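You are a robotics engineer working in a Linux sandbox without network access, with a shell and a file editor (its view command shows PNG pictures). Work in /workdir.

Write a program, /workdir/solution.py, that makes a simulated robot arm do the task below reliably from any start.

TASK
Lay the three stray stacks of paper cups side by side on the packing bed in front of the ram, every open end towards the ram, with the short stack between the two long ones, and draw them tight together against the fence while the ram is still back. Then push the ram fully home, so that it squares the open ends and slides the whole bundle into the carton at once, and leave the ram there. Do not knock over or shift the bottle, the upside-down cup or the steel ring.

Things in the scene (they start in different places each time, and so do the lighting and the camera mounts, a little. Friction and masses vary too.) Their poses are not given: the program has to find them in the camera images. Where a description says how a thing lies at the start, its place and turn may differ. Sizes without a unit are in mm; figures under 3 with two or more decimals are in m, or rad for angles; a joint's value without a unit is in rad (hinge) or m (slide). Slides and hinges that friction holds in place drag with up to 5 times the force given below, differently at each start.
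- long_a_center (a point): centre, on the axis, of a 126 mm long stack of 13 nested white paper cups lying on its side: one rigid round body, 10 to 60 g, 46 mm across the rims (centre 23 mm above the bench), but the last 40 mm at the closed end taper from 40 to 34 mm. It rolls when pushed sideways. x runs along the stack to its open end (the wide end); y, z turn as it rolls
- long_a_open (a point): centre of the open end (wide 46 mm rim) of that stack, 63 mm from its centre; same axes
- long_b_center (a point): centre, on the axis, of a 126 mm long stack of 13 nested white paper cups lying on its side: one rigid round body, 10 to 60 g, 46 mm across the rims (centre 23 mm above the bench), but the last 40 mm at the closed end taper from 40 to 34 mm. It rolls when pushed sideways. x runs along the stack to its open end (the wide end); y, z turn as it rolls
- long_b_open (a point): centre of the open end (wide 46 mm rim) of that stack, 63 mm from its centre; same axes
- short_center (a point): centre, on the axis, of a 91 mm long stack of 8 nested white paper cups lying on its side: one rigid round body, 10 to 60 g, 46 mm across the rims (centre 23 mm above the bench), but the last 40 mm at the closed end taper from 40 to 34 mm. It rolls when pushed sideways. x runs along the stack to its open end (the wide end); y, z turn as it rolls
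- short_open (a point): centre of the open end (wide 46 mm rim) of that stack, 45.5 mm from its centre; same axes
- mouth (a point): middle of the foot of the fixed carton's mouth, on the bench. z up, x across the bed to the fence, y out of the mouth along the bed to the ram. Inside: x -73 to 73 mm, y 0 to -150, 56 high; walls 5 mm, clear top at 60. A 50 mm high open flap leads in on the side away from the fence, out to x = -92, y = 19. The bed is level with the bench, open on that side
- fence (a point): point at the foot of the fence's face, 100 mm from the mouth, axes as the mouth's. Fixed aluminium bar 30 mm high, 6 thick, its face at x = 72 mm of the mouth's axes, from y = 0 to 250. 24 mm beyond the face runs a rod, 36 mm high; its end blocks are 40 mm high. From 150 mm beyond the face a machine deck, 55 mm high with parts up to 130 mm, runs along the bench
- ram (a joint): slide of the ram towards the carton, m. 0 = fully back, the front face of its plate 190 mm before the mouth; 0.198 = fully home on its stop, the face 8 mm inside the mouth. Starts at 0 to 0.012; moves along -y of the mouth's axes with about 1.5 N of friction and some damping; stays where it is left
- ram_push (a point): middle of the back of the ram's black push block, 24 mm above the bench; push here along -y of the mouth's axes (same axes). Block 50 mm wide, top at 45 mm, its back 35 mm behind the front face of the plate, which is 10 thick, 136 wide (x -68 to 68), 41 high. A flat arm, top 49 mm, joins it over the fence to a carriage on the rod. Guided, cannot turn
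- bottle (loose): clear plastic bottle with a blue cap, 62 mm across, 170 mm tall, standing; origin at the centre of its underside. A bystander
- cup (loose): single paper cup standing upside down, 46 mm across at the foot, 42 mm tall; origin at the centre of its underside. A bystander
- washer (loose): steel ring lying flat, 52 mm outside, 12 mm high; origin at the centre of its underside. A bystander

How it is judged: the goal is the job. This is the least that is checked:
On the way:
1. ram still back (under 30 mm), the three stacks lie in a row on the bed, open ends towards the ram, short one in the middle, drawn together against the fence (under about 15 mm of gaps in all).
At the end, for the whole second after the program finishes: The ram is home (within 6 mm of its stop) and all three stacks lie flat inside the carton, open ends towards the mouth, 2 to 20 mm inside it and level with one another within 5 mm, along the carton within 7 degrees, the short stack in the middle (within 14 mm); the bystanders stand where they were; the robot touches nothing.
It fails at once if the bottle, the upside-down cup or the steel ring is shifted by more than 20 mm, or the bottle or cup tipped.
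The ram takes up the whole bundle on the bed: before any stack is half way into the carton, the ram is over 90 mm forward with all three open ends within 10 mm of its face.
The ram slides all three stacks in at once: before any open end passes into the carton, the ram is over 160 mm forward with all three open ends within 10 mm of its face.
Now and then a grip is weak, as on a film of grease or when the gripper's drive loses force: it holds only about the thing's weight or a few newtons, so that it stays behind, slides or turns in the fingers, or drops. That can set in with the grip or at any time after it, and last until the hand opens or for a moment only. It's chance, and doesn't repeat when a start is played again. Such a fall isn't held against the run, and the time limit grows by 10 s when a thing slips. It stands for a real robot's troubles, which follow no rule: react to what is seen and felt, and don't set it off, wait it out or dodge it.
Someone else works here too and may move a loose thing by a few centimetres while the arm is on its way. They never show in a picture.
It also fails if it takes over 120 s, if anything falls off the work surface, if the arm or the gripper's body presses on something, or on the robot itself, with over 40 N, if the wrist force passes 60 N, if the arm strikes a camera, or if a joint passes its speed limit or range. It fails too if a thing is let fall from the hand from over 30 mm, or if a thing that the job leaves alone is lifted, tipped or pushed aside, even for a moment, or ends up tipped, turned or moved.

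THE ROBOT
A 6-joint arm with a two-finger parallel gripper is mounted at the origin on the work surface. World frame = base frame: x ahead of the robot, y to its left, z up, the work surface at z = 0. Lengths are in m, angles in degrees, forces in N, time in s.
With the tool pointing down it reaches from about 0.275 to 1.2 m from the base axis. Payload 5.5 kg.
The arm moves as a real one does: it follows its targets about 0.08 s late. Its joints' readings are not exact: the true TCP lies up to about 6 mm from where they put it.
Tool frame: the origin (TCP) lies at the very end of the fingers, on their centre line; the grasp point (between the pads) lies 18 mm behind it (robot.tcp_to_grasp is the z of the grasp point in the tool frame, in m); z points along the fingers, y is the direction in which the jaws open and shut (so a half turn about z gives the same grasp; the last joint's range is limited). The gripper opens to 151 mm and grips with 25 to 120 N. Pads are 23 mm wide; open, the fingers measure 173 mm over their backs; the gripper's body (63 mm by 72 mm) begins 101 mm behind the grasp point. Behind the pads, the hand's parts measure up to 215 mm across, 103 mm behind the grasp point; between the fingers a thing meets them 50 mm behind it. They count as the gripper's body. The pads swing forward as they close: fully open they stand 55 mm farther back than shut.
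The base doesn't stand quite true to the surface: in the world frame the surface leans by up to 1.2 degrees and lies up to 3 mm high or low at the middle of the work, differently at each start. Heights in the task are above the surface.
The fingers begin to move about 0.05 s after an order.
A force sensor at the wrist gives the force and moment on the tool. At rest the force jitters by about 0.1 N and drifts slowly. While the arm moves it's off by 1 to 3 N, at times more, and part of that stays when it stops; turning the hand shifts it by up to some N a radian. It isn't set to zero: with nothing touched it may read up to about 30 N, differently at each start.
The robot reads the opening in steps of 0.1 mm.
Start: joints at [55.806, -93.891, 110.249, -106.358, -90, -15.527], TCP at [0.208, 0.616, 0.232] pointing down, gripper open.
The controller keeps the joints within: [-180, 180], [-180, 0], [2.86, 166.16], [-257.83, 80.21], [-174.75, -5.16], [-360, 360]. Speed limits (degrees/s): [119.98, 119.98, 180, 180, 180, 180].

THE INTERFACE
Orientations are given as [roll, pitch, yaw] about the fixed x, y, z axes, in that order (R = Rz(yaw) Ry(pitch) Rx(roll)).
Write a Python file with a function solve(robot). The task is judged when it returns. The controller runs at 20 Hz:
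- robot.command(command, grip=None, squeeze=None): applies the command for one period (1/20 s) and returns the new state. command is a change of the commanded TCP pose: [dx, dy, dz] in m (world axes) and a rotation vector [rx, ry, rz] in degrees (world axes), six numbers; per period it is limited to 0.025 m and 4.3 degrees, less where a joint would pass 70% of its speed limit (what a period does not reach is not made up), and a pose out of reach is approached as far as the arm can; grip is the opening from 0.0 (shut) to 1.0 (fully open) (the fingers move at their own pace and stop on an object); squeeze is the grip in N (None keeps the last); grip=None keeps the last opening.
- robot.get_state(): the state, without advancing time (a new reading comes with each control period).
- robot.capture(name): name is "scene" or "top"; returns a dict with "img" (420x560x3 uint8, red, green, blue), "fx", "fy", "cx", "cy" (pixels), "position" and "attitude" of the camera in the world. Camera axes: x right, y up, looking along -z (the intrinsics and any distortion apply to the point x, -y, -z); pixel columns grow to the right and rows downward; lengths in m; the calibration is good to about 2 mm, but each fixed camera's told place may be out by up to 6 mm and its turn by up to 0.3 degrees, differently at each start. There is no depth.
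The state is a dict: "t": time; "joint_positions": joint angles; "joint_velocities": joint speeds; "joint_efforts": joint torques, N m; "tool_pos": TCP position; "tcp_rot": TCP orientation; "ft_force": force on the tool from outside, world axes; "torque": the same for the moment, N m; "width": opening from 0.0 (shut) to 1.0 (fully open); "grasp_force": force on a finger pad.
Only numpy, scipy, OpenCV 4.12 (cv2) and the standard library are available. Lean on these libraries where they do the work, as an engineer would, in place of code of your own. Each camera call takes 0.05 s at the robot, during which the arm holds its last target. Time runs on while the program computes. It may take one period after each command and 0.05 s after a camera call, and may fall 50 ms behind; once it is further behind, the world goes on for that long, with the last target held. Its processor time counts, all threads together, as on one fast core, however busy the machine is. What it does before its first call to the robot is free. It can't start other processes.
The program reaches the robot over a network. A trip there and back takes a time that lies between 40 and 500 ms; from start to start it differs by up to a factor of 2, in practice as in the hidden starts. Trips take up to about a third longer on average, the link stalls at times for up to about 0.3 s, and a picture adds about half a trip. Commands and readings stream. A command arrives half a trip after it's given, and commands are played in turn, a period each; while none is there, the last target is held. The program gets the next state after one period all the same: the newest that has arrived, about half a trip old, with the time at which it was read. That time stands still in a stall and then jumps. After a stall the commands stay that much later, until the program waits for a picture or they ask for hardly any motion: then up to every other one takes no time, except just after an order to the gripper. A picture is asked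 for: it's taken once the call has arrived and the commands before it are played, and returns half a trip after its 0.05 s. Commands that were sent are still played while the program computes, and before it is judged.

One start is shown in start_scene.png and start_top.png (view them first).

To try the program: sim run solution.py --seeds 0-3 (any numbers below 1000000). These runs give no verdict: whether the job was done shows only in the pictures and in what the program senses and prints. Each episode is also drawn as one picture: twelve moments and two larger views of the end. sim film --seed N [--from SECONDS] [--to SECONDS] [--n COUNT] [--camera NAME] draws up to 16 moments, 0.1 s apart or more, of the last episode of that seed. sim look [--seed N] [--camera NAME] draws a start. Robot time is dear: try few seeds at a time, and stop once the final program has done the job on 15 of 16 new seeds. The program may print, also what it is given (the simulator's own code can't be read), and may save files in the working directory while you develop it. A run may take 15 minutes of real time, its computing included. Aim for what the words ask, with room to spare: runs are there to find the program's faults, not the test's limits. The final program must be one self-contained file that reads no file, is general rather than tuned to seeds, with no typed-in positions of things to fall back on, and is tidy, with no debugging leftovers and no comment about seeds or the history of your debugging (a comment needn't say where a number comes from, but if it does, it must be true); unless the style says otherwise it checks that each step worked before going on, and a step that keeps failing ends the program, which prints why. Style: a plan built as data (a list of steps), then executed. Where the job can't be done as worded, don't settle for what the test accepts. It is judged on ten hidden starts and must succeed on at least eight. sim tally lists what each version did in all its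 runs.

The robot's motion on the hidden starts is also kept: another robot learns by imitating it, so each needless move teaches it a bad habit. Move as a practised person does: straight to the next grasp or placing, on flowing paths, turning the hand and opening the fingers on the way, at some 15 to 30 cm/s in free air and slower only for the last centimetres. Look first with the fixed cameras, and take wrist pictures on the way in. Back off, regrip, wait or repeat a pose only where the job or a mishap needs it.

View /workdir/start_scene.png

View /workdir/start_top.png

```bash
cd /workdir; ls -la; sim --help; sim run --help; sim look --help; sim film --help; nproc; python3 -V
```

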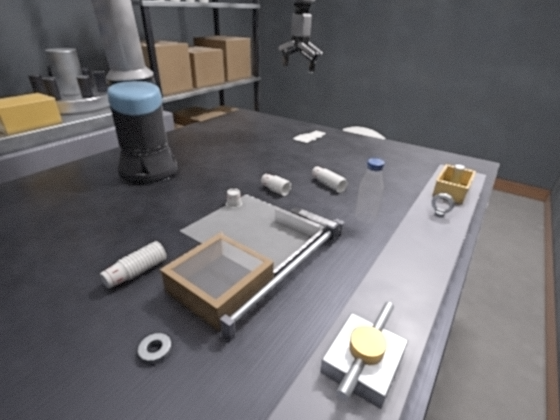

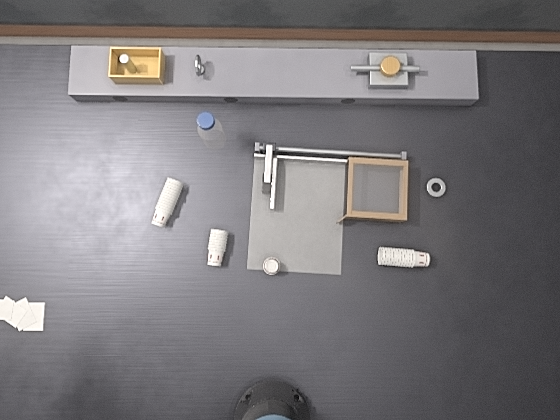

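```text
total 608
drwxr-xr-x  3 agent agent   4096 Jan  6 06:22 .
drwxr-xr-x 23 root  root    4096 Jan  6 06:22 ..
drwxr-xr-x  2 agent agent   4096 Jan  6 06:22 pics
-rw-r--r--  1 agent agent 309759 Jan  1  1970 start_scene.png
-rw-r--r--  1 agent agent 296126 Jan  1  1970 start_top.png
usage: sim [-h] {run,look,film,tally} ...

positional arguments:
  {run,look,film,tally}

options:
  -h, --help            show this help message and exit
usage: sim run [-h] [--seeds SEEDS] [--film] program

positional arguments:
  program

options:
  -h, --help     show this help message and exit
  --seeds SEEDS
  --film
usage: sim look [-h] [--seed SEED] [--camera CAMERA]

options:
  -h, --help       show this help message and exit
  --seed SEED
  --camera CAMERA
usage: sim film [-h] [--seed SEED] [--from START] [--to STOP] [--n N]
                [--camera CAMERA]

options:
  -h, --help       show this help message and exit
  --seed SEED
  --from START
  --to STOP
  --n N
  --camera CAMERA
4
Python 3.13.15
```

```bash
cd /workdir; sim look --seed 1; sim look --seed 1 --camera top; sim look --seed 1 --camera wrist; ls pics
cat > cap.py <<'E'
import numpy as np, pickle, time
def solve(robot):
    s=robot.get_state(); print(s)
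    d={'s':s}
    for n in ('top','scene','top','scene'):
        c=robot.capture(n); d.setdefault(n,[]).append(c); print(n,{k:v for k,v in c.items() if k!='img'}, robot.get_state()['t'])
    print([a for a in dir(robot) if not a.startswith('_')], robot.tcp_to_grasp)
    pickle.dump(d,open('/workdir/cap_%d.pkl'%int(time.time()*1000),'wb'))
E
sim run cap.py --seeds 0; ls . pics
```

```text
picture: /workdir/pics/look_1.png
picture: /workdir/pics/look_2.png
look_1.png
look_2.png
seed 0: ran (2.65 s)
  peaks (forces smoothed over 0.04 s; joint_speed as a share of its limit): {'wrist_N': 0.03, 'joint_speed': 0.0}
  printed:
    {'t': 0.0, 'joint_positions': array([  55.80533934,  -93.89099626,  110.24997017, -106.3578843 ,
            -90.00011963,  -15.52910402]), 'joint_velocities': array([ 0.02504936, -0.02043794, -0.08259839, -0.0117115 , -0.06928421,
           -0.00364073]), 'joint_efforts': array([ 3.72817486e-02, -4.13717878e+01, -4.69466360e+01, -4.50981617e+00,
           -1.18427683e-02,  8.19757019e-03]), 'tool_pos': array([0.20805214, 0.61580438, 0.23199802]), 'tcp_rot': array([-1.79999824e+02,  1.08185108e-03,  7.13344434e+01]), 'ft_force': array([ 3.01461708,  5.72510639, -9.58515211]), 'torque': array([ 0.14266605, -0.18171791, -0.06250738]), 'grasp_force': 0.0, 'width': 0.999920424403183}
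    top {'fx': 443.27012252316024, 'fy': 443.27012252316024, 'cx': 281.6589533479842, 'cy': 202.09374087049173, 'position': array([ 0.37849894, -0.02267806,  1.17666198]), 'attitude': array([  9.37214505,   0.53154933, -90.41898224])} 0.2417
    scene {'fx': 333.5639965642701, 'fy': 333.5639965642701, 'cx': 281.5464966859808, 'cy': 208.49697948898054, 'position': array([ 0.94625051, -0.64256205,  0.53163156]), 'attitude': array([57.12840758, -0.36080951, 31.68193237])} 0.5667
    top {'fx': 443.27012252316024, 'fy': 443.27012252316024, 'cx': 281.6589533479842, 'cy': 202.09374087049173, 'position': array([ 0.37849894, -0.02267806,  1.17666198]), 'attitude': array([  9.37214505,   0.53154933, -90.41898224])} 0.8917
    scene {'fx': 333.5639965642701, 'fy': 333.5639965642701, 'cx': 281.5464966859808, 'cy': 208.49697948898054, 'position': array([ 0.94625051, -0.64256205,  0.53163156]), 'attitude': array([57.12840758, -0.36080951, 31.68193237])} 1.2583
    ['MotionError', 'capture', 'command', 'get_state', 'tcp_to_grasp'] -0.018
1 run
.:
cap.py
cap_1799216619875.pkl
pics
start_scene.png
start_top.png

pics:
look_1.png
look_2.png
refused: cameras: scene, top
```

```bash
cd /workdir; mv cap_1*.pkl cap0.pkl; for s in 2 3 4 5 6 7 8 9; do sim look --seed $s --camera top; done; python3 -c "
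import cv2,glob
for f in sorted(glob.glob('pics/*')): print(f,cv2.imread(f).shape)"
```

View /workdir/pics/look_1.png

```text
picture: /workdir/pics/look_4.png
picture: /workdir/pics/look_5.png
picture: /workdir/pics/look_6.png
picture: /workdir/pics/look_7.png
picture: /workdir/pics/look_8.png
picture: /workdir/pics/look_9.png
picture: /workdir/pics/look_10.png
picture: /workdir/pics/look_11.png
pics/look_1.png (420, 560, 3)
pics/look_10.png (420, 560, 3)
pics/look_11.png (420, 560, 3)
pics/look_2.png (420, 560, 3)
pics/look_4.png (420, 560, 3)
pics/look_5.png (420, 560, 3)
pics/look_6.png (420, 560, 3)
pics/look_7.png (420, 560, 3)
pics/look_8.png (420, 560, 3)
pics/look_9.png (420, 560, 3)
```

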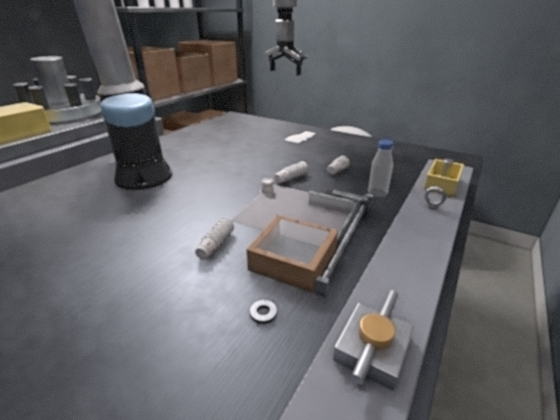

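```bash
cd /workdir; python3 -c "
import cv2,numpy as np
L=[cv2.imread('pics/look_%d.png'%i) for i in (2,4,5,6,7,8,9,10,11)]
cv2.imwrite('m.png',np.vstack([np.hstack(L[i:i+3]) for i in (0,3,6)]))
import pickle
d=pickle.load(open('cap0.pkl','rb'))
cv2.imwrite('a.png',cv2.resize(d['top'][0]['img'][100:300,130:470,::-1],None,fx=4.5,fy=4.5,interpolation=cv2.INTER_CUBIC))
cv2.imwrite('b.png',cv2.resize(d['scene'][0]['img'][140:380,80:420,::-1],None,fx=4.5,fy=4.5,interpolation=cv2.INTER_CUBIC))
"
```

View /workdir/m.png

View /workdir/a.png

View /workdir/b.png

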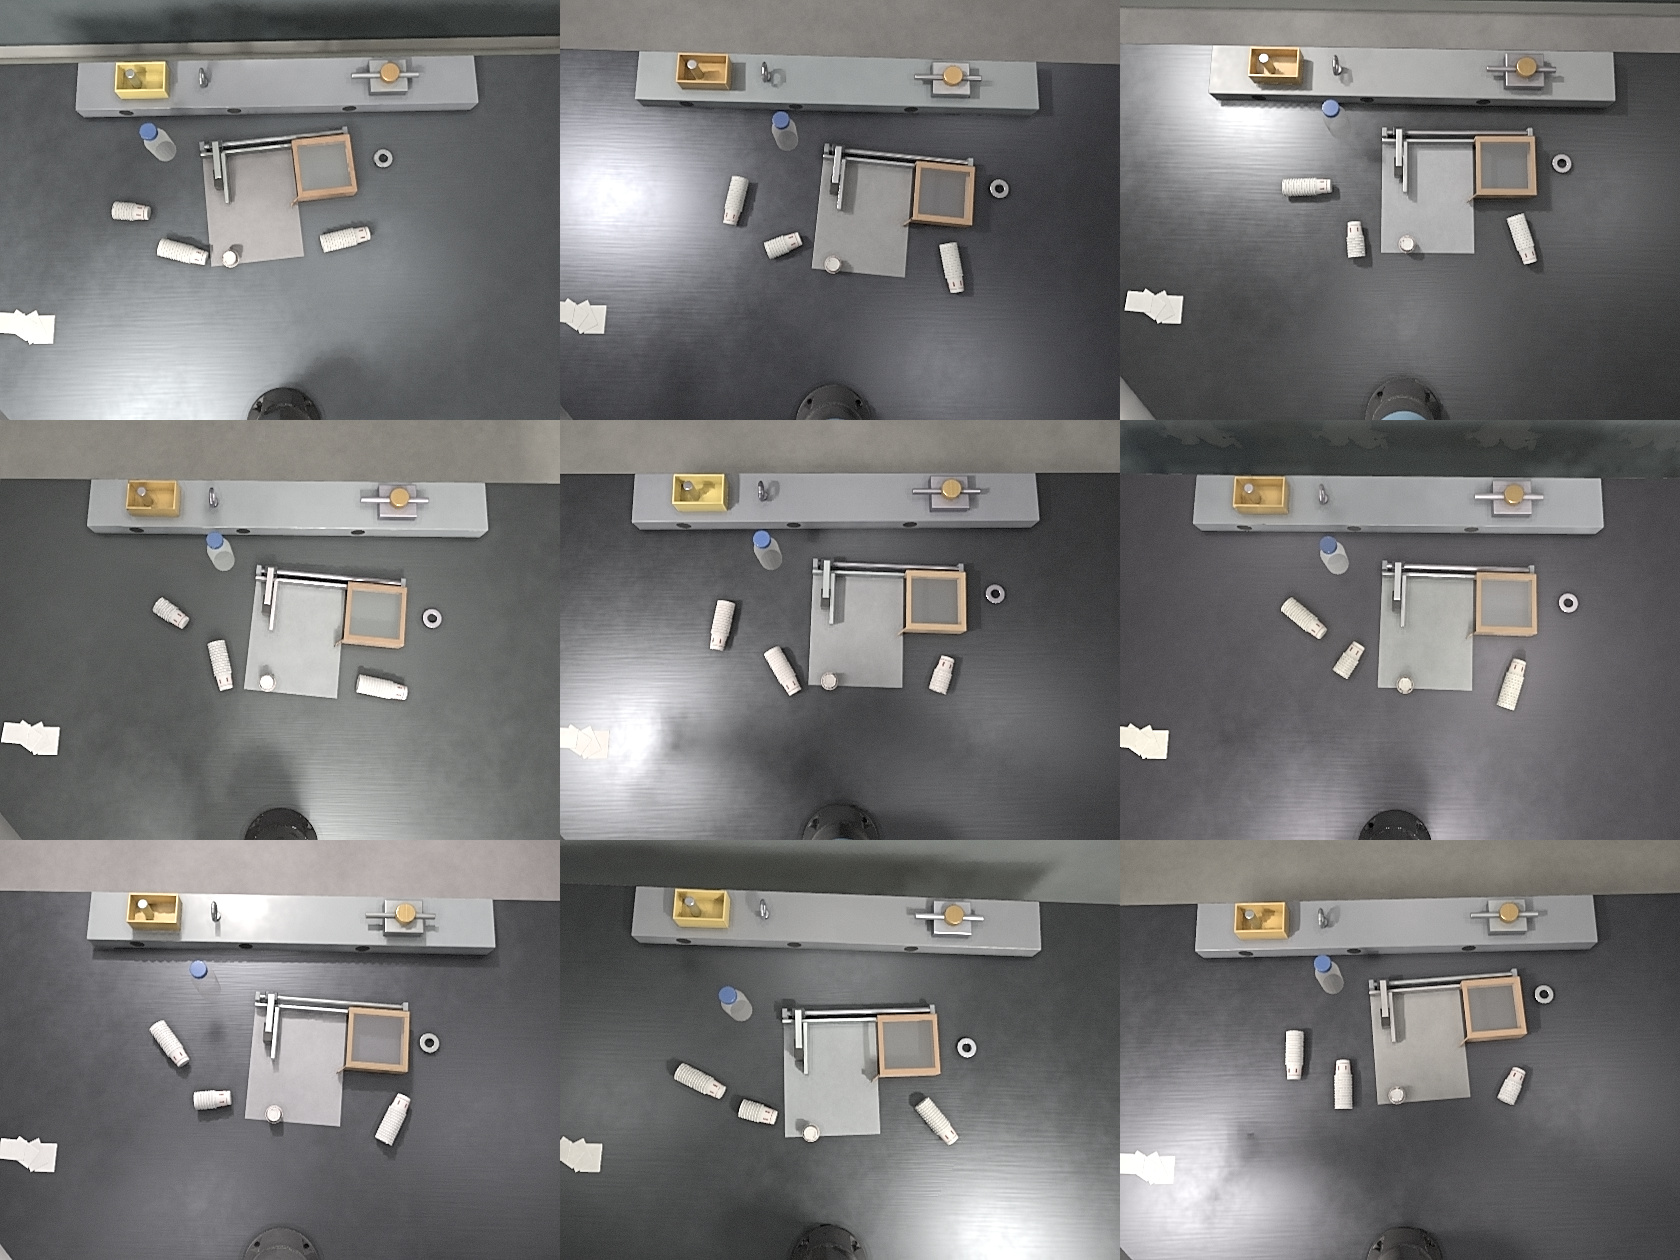

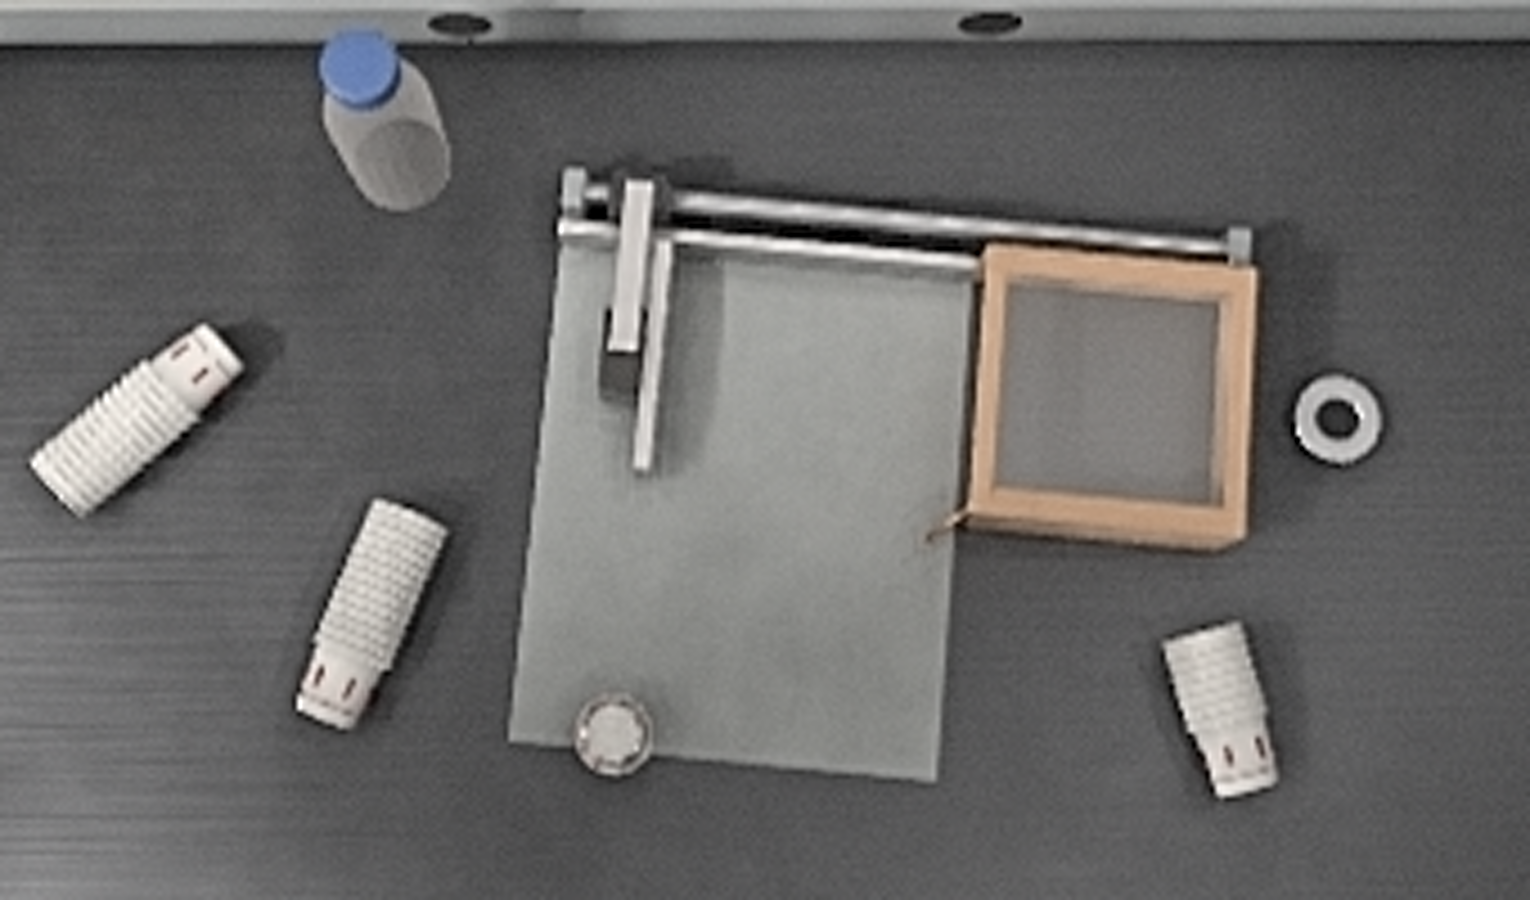

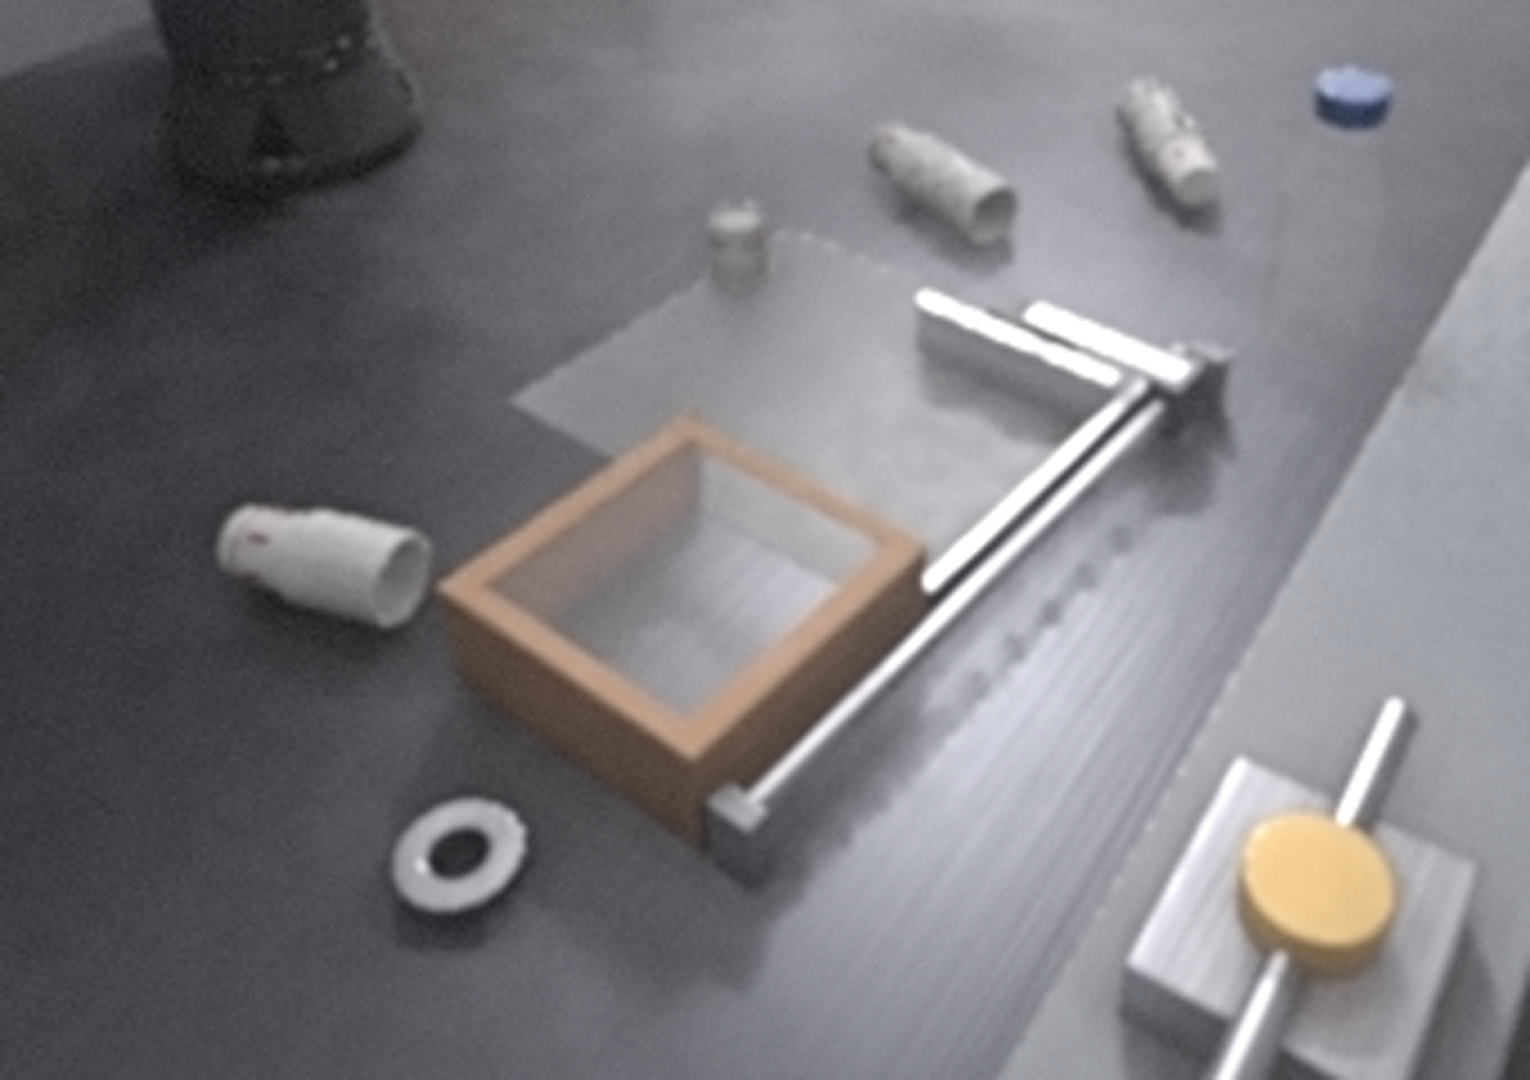

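```bash
cd /workdir; mkdir -p looks; time (for s in $(seq 10 69); do f=$(sim look --seed $s --camera top | awk '{print $2}'); mv $f looks/top_$s.png; done); python3 -c "
import cv2,numpy as np
L=[cv2.imread('looks/top_%d.png'%i)[80:330,80:480] for i in range(10,70)]
for k in range(2): cv2.imwrite('m%d.png'%k,np.vstack([np.hstack(L[30*k+i:30*k+i+5]) for i in range(0,30,5)]))
"
```

View /workdir/m0.png

View /workdir/m1.png

```text

real	5m15.357s
user	0m4.545s
sys	0m1.824s
```

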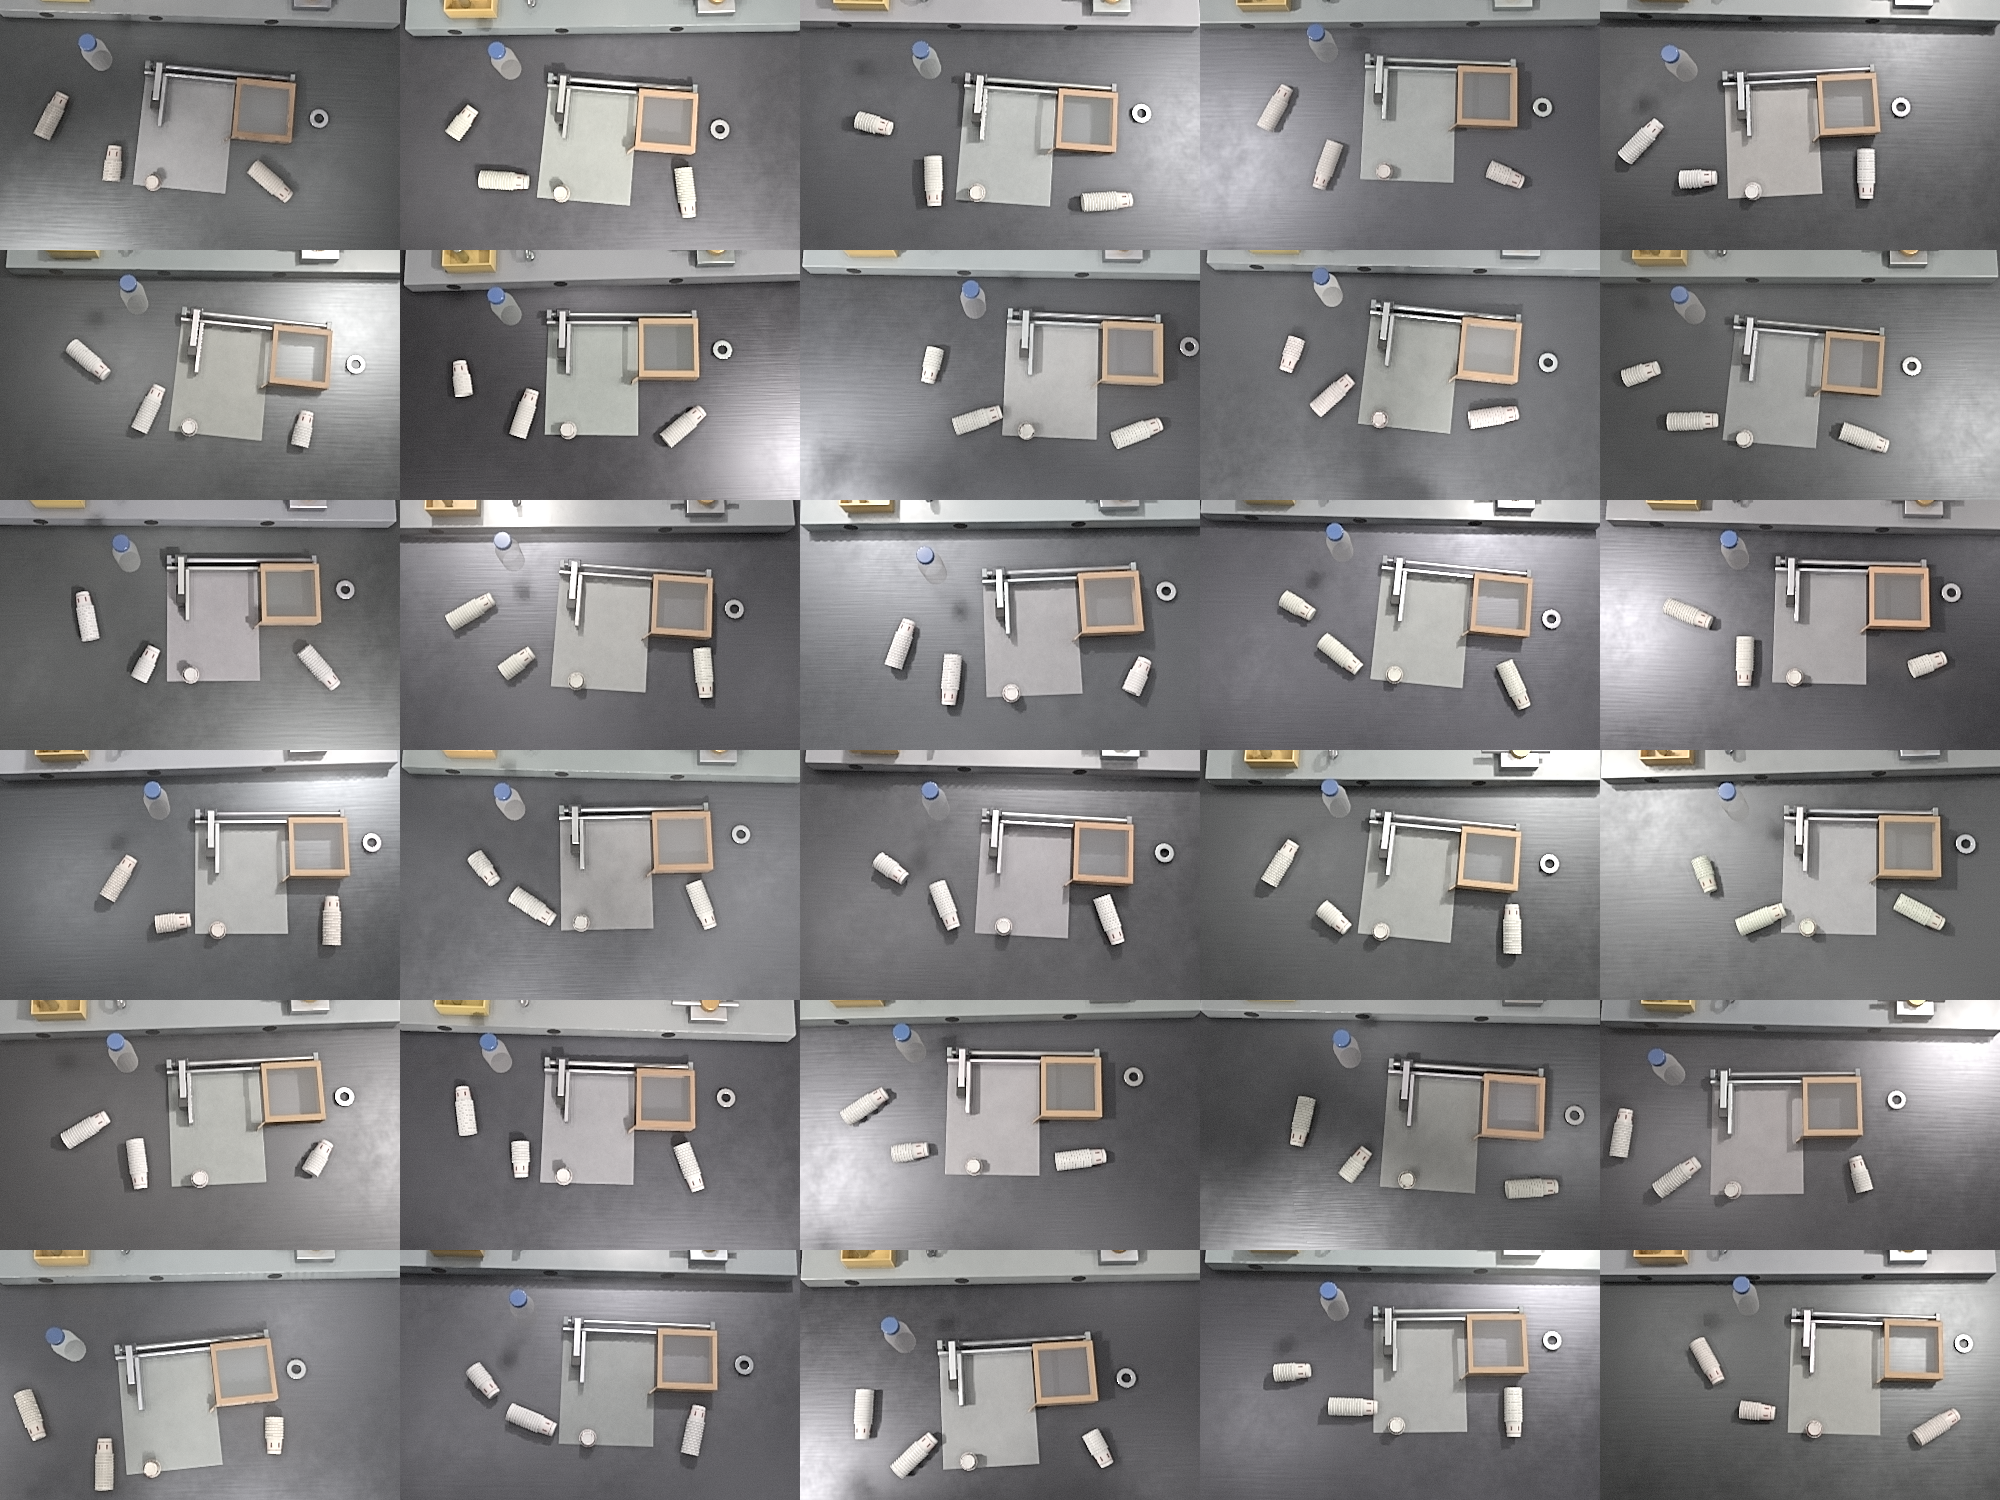

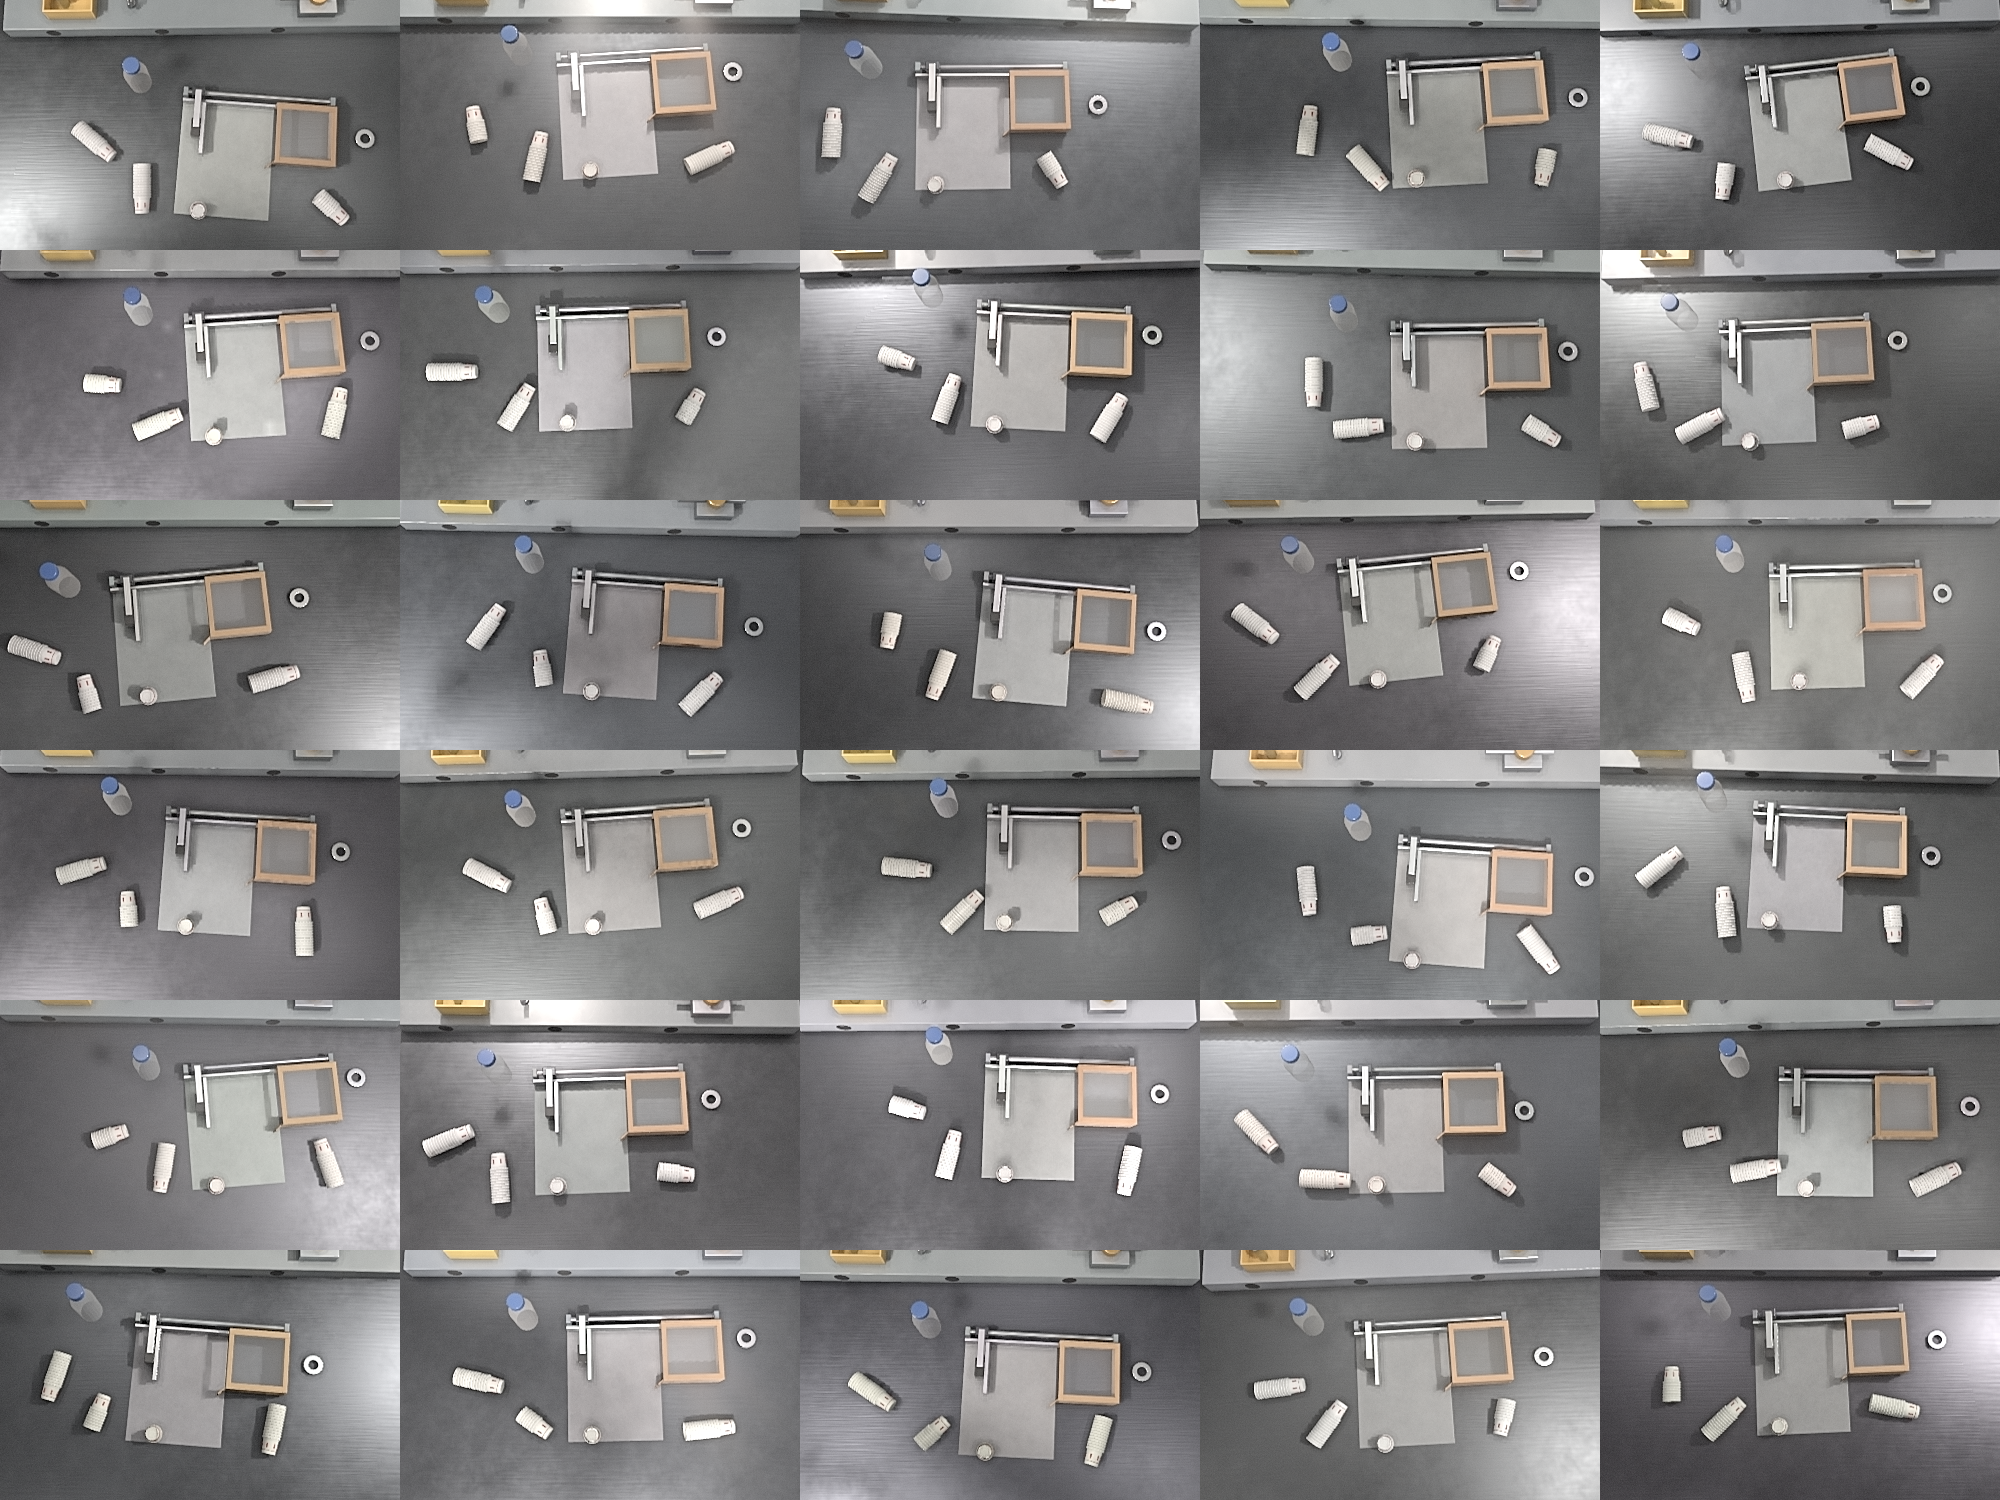

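```bash
cd /workdir; cat > p0.py <<'E'
import numpy as np, cv2, pickle
from scipy.spatial.transform import Rotation as Rot
class View:
    def __init__(s,c):
        s.img=c['img']; s.f=np.array([c['fx'],c['fy']]); s.c=np.array([c['cx'],c['cy']]); s.pos=np.array(c['position'])
        s.R=Rot.from_euler('xyz',c['attitude'],degrees=True).as_matrix()*[1,-1,-1]
    def project(s,P):
        q=(P-s.pos)@s.R; return q[...,:2]/q[...,2:]*s.f+s.c
    def lift(s,px,z):
        d=np.concatenate([(px-s.c)/s.f,np.ones(np.shape(px)[:-1]+(1,))],-1)@s.R.T
        return s.pos+d*((z-s.pos[2])/d[...,2:])
def carton(v):
    im=v.img.astype(np.float32); ch=(im[...,0]-im[...,2])/(im.sum(2)/3+20)
    m=(ch>0.18).astype(np.uint8)
    cs,_=cv2.findContours(m,cv2.RETR_LIST,cv2.CHAIN_APPROX_NONE)
    for c in cs:
        if len(c)<100: continue
        w=v.lift(c[:,0].astype(float),0.06)[:,:2]*1000
        print(cv2.minAreaRect(w.astype(np.float32)))
if __name__=='__main__':
    d=pickle.load(open('cap0.pkl','rb'))
    v=View(d['top'][0]); carton(v)
E
python3 p0.py
```

```text
((601.5980834960938, -257.0135192871094), (126.95772552490234, 122.77421569824219), 84.45679473876953)
((600.0327758789062, -257.33184814453125), (167.41860961914062, 174.49888610839844), 84.41618347167969)
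((923.1334228515625, 370.97137451171875), (156.45816040039062, 111.93539428710938), 89.35053253173828)
```

```bash
cd /workdir; cat > t1.py <<'E'
from p0 import *
d=pickle.load(open('cap0.pkl','rb'))
yaw=np.radians(-5.56); R=Rot.from_euler('z',yaw).as_matrix(); o=np.array([.6016,-.257,0])+R@[0,.0775,0]
out=[]
for n,z in (('top',0),('top',.06),('scene',0),('scene',.06)):
    v=View(d[n][0]); v.img=((d[n][0]['img'].astype(float)+d[n][1]['img'])/2).astype(np.uint8)
    xs=np.arange(140,-260,-.5); ys=np.arange(290,-190,-.5)
    Y,X=np.meshgrid(ys,xs); P=np.stack([X/1e3,Y/1e3,0*X+z],-1)@R.T+o
    px=v.project(P).astype(np.float32); im=cv2.remap(v.img,px,None,cv2.INTER_CUBIC)[...,::-1].copy()
    for x in range(-250,140,50): cv2.line(im,(0,(140-x)*2),(960,(140-x)*2),(0,255,0),1); cv2.putText(im,str(x),(0,(140-x)*2),0,.5,(0,255,255))
    for y in range(-150,290,50): cv2.line(im,((290-y)*2,0),((290-y)*2,800),(0,255,0),1); cv2.putText(im,str(y),((290-y)*2,12),0,.5,(0,255,255))
    out.append(im)
cv2.imwrite('a.png',np.vstack([np.hstack(out[:2]),np.hstack(out[2:])]))
E
python3 t1.py
```

View /workdir/a.png

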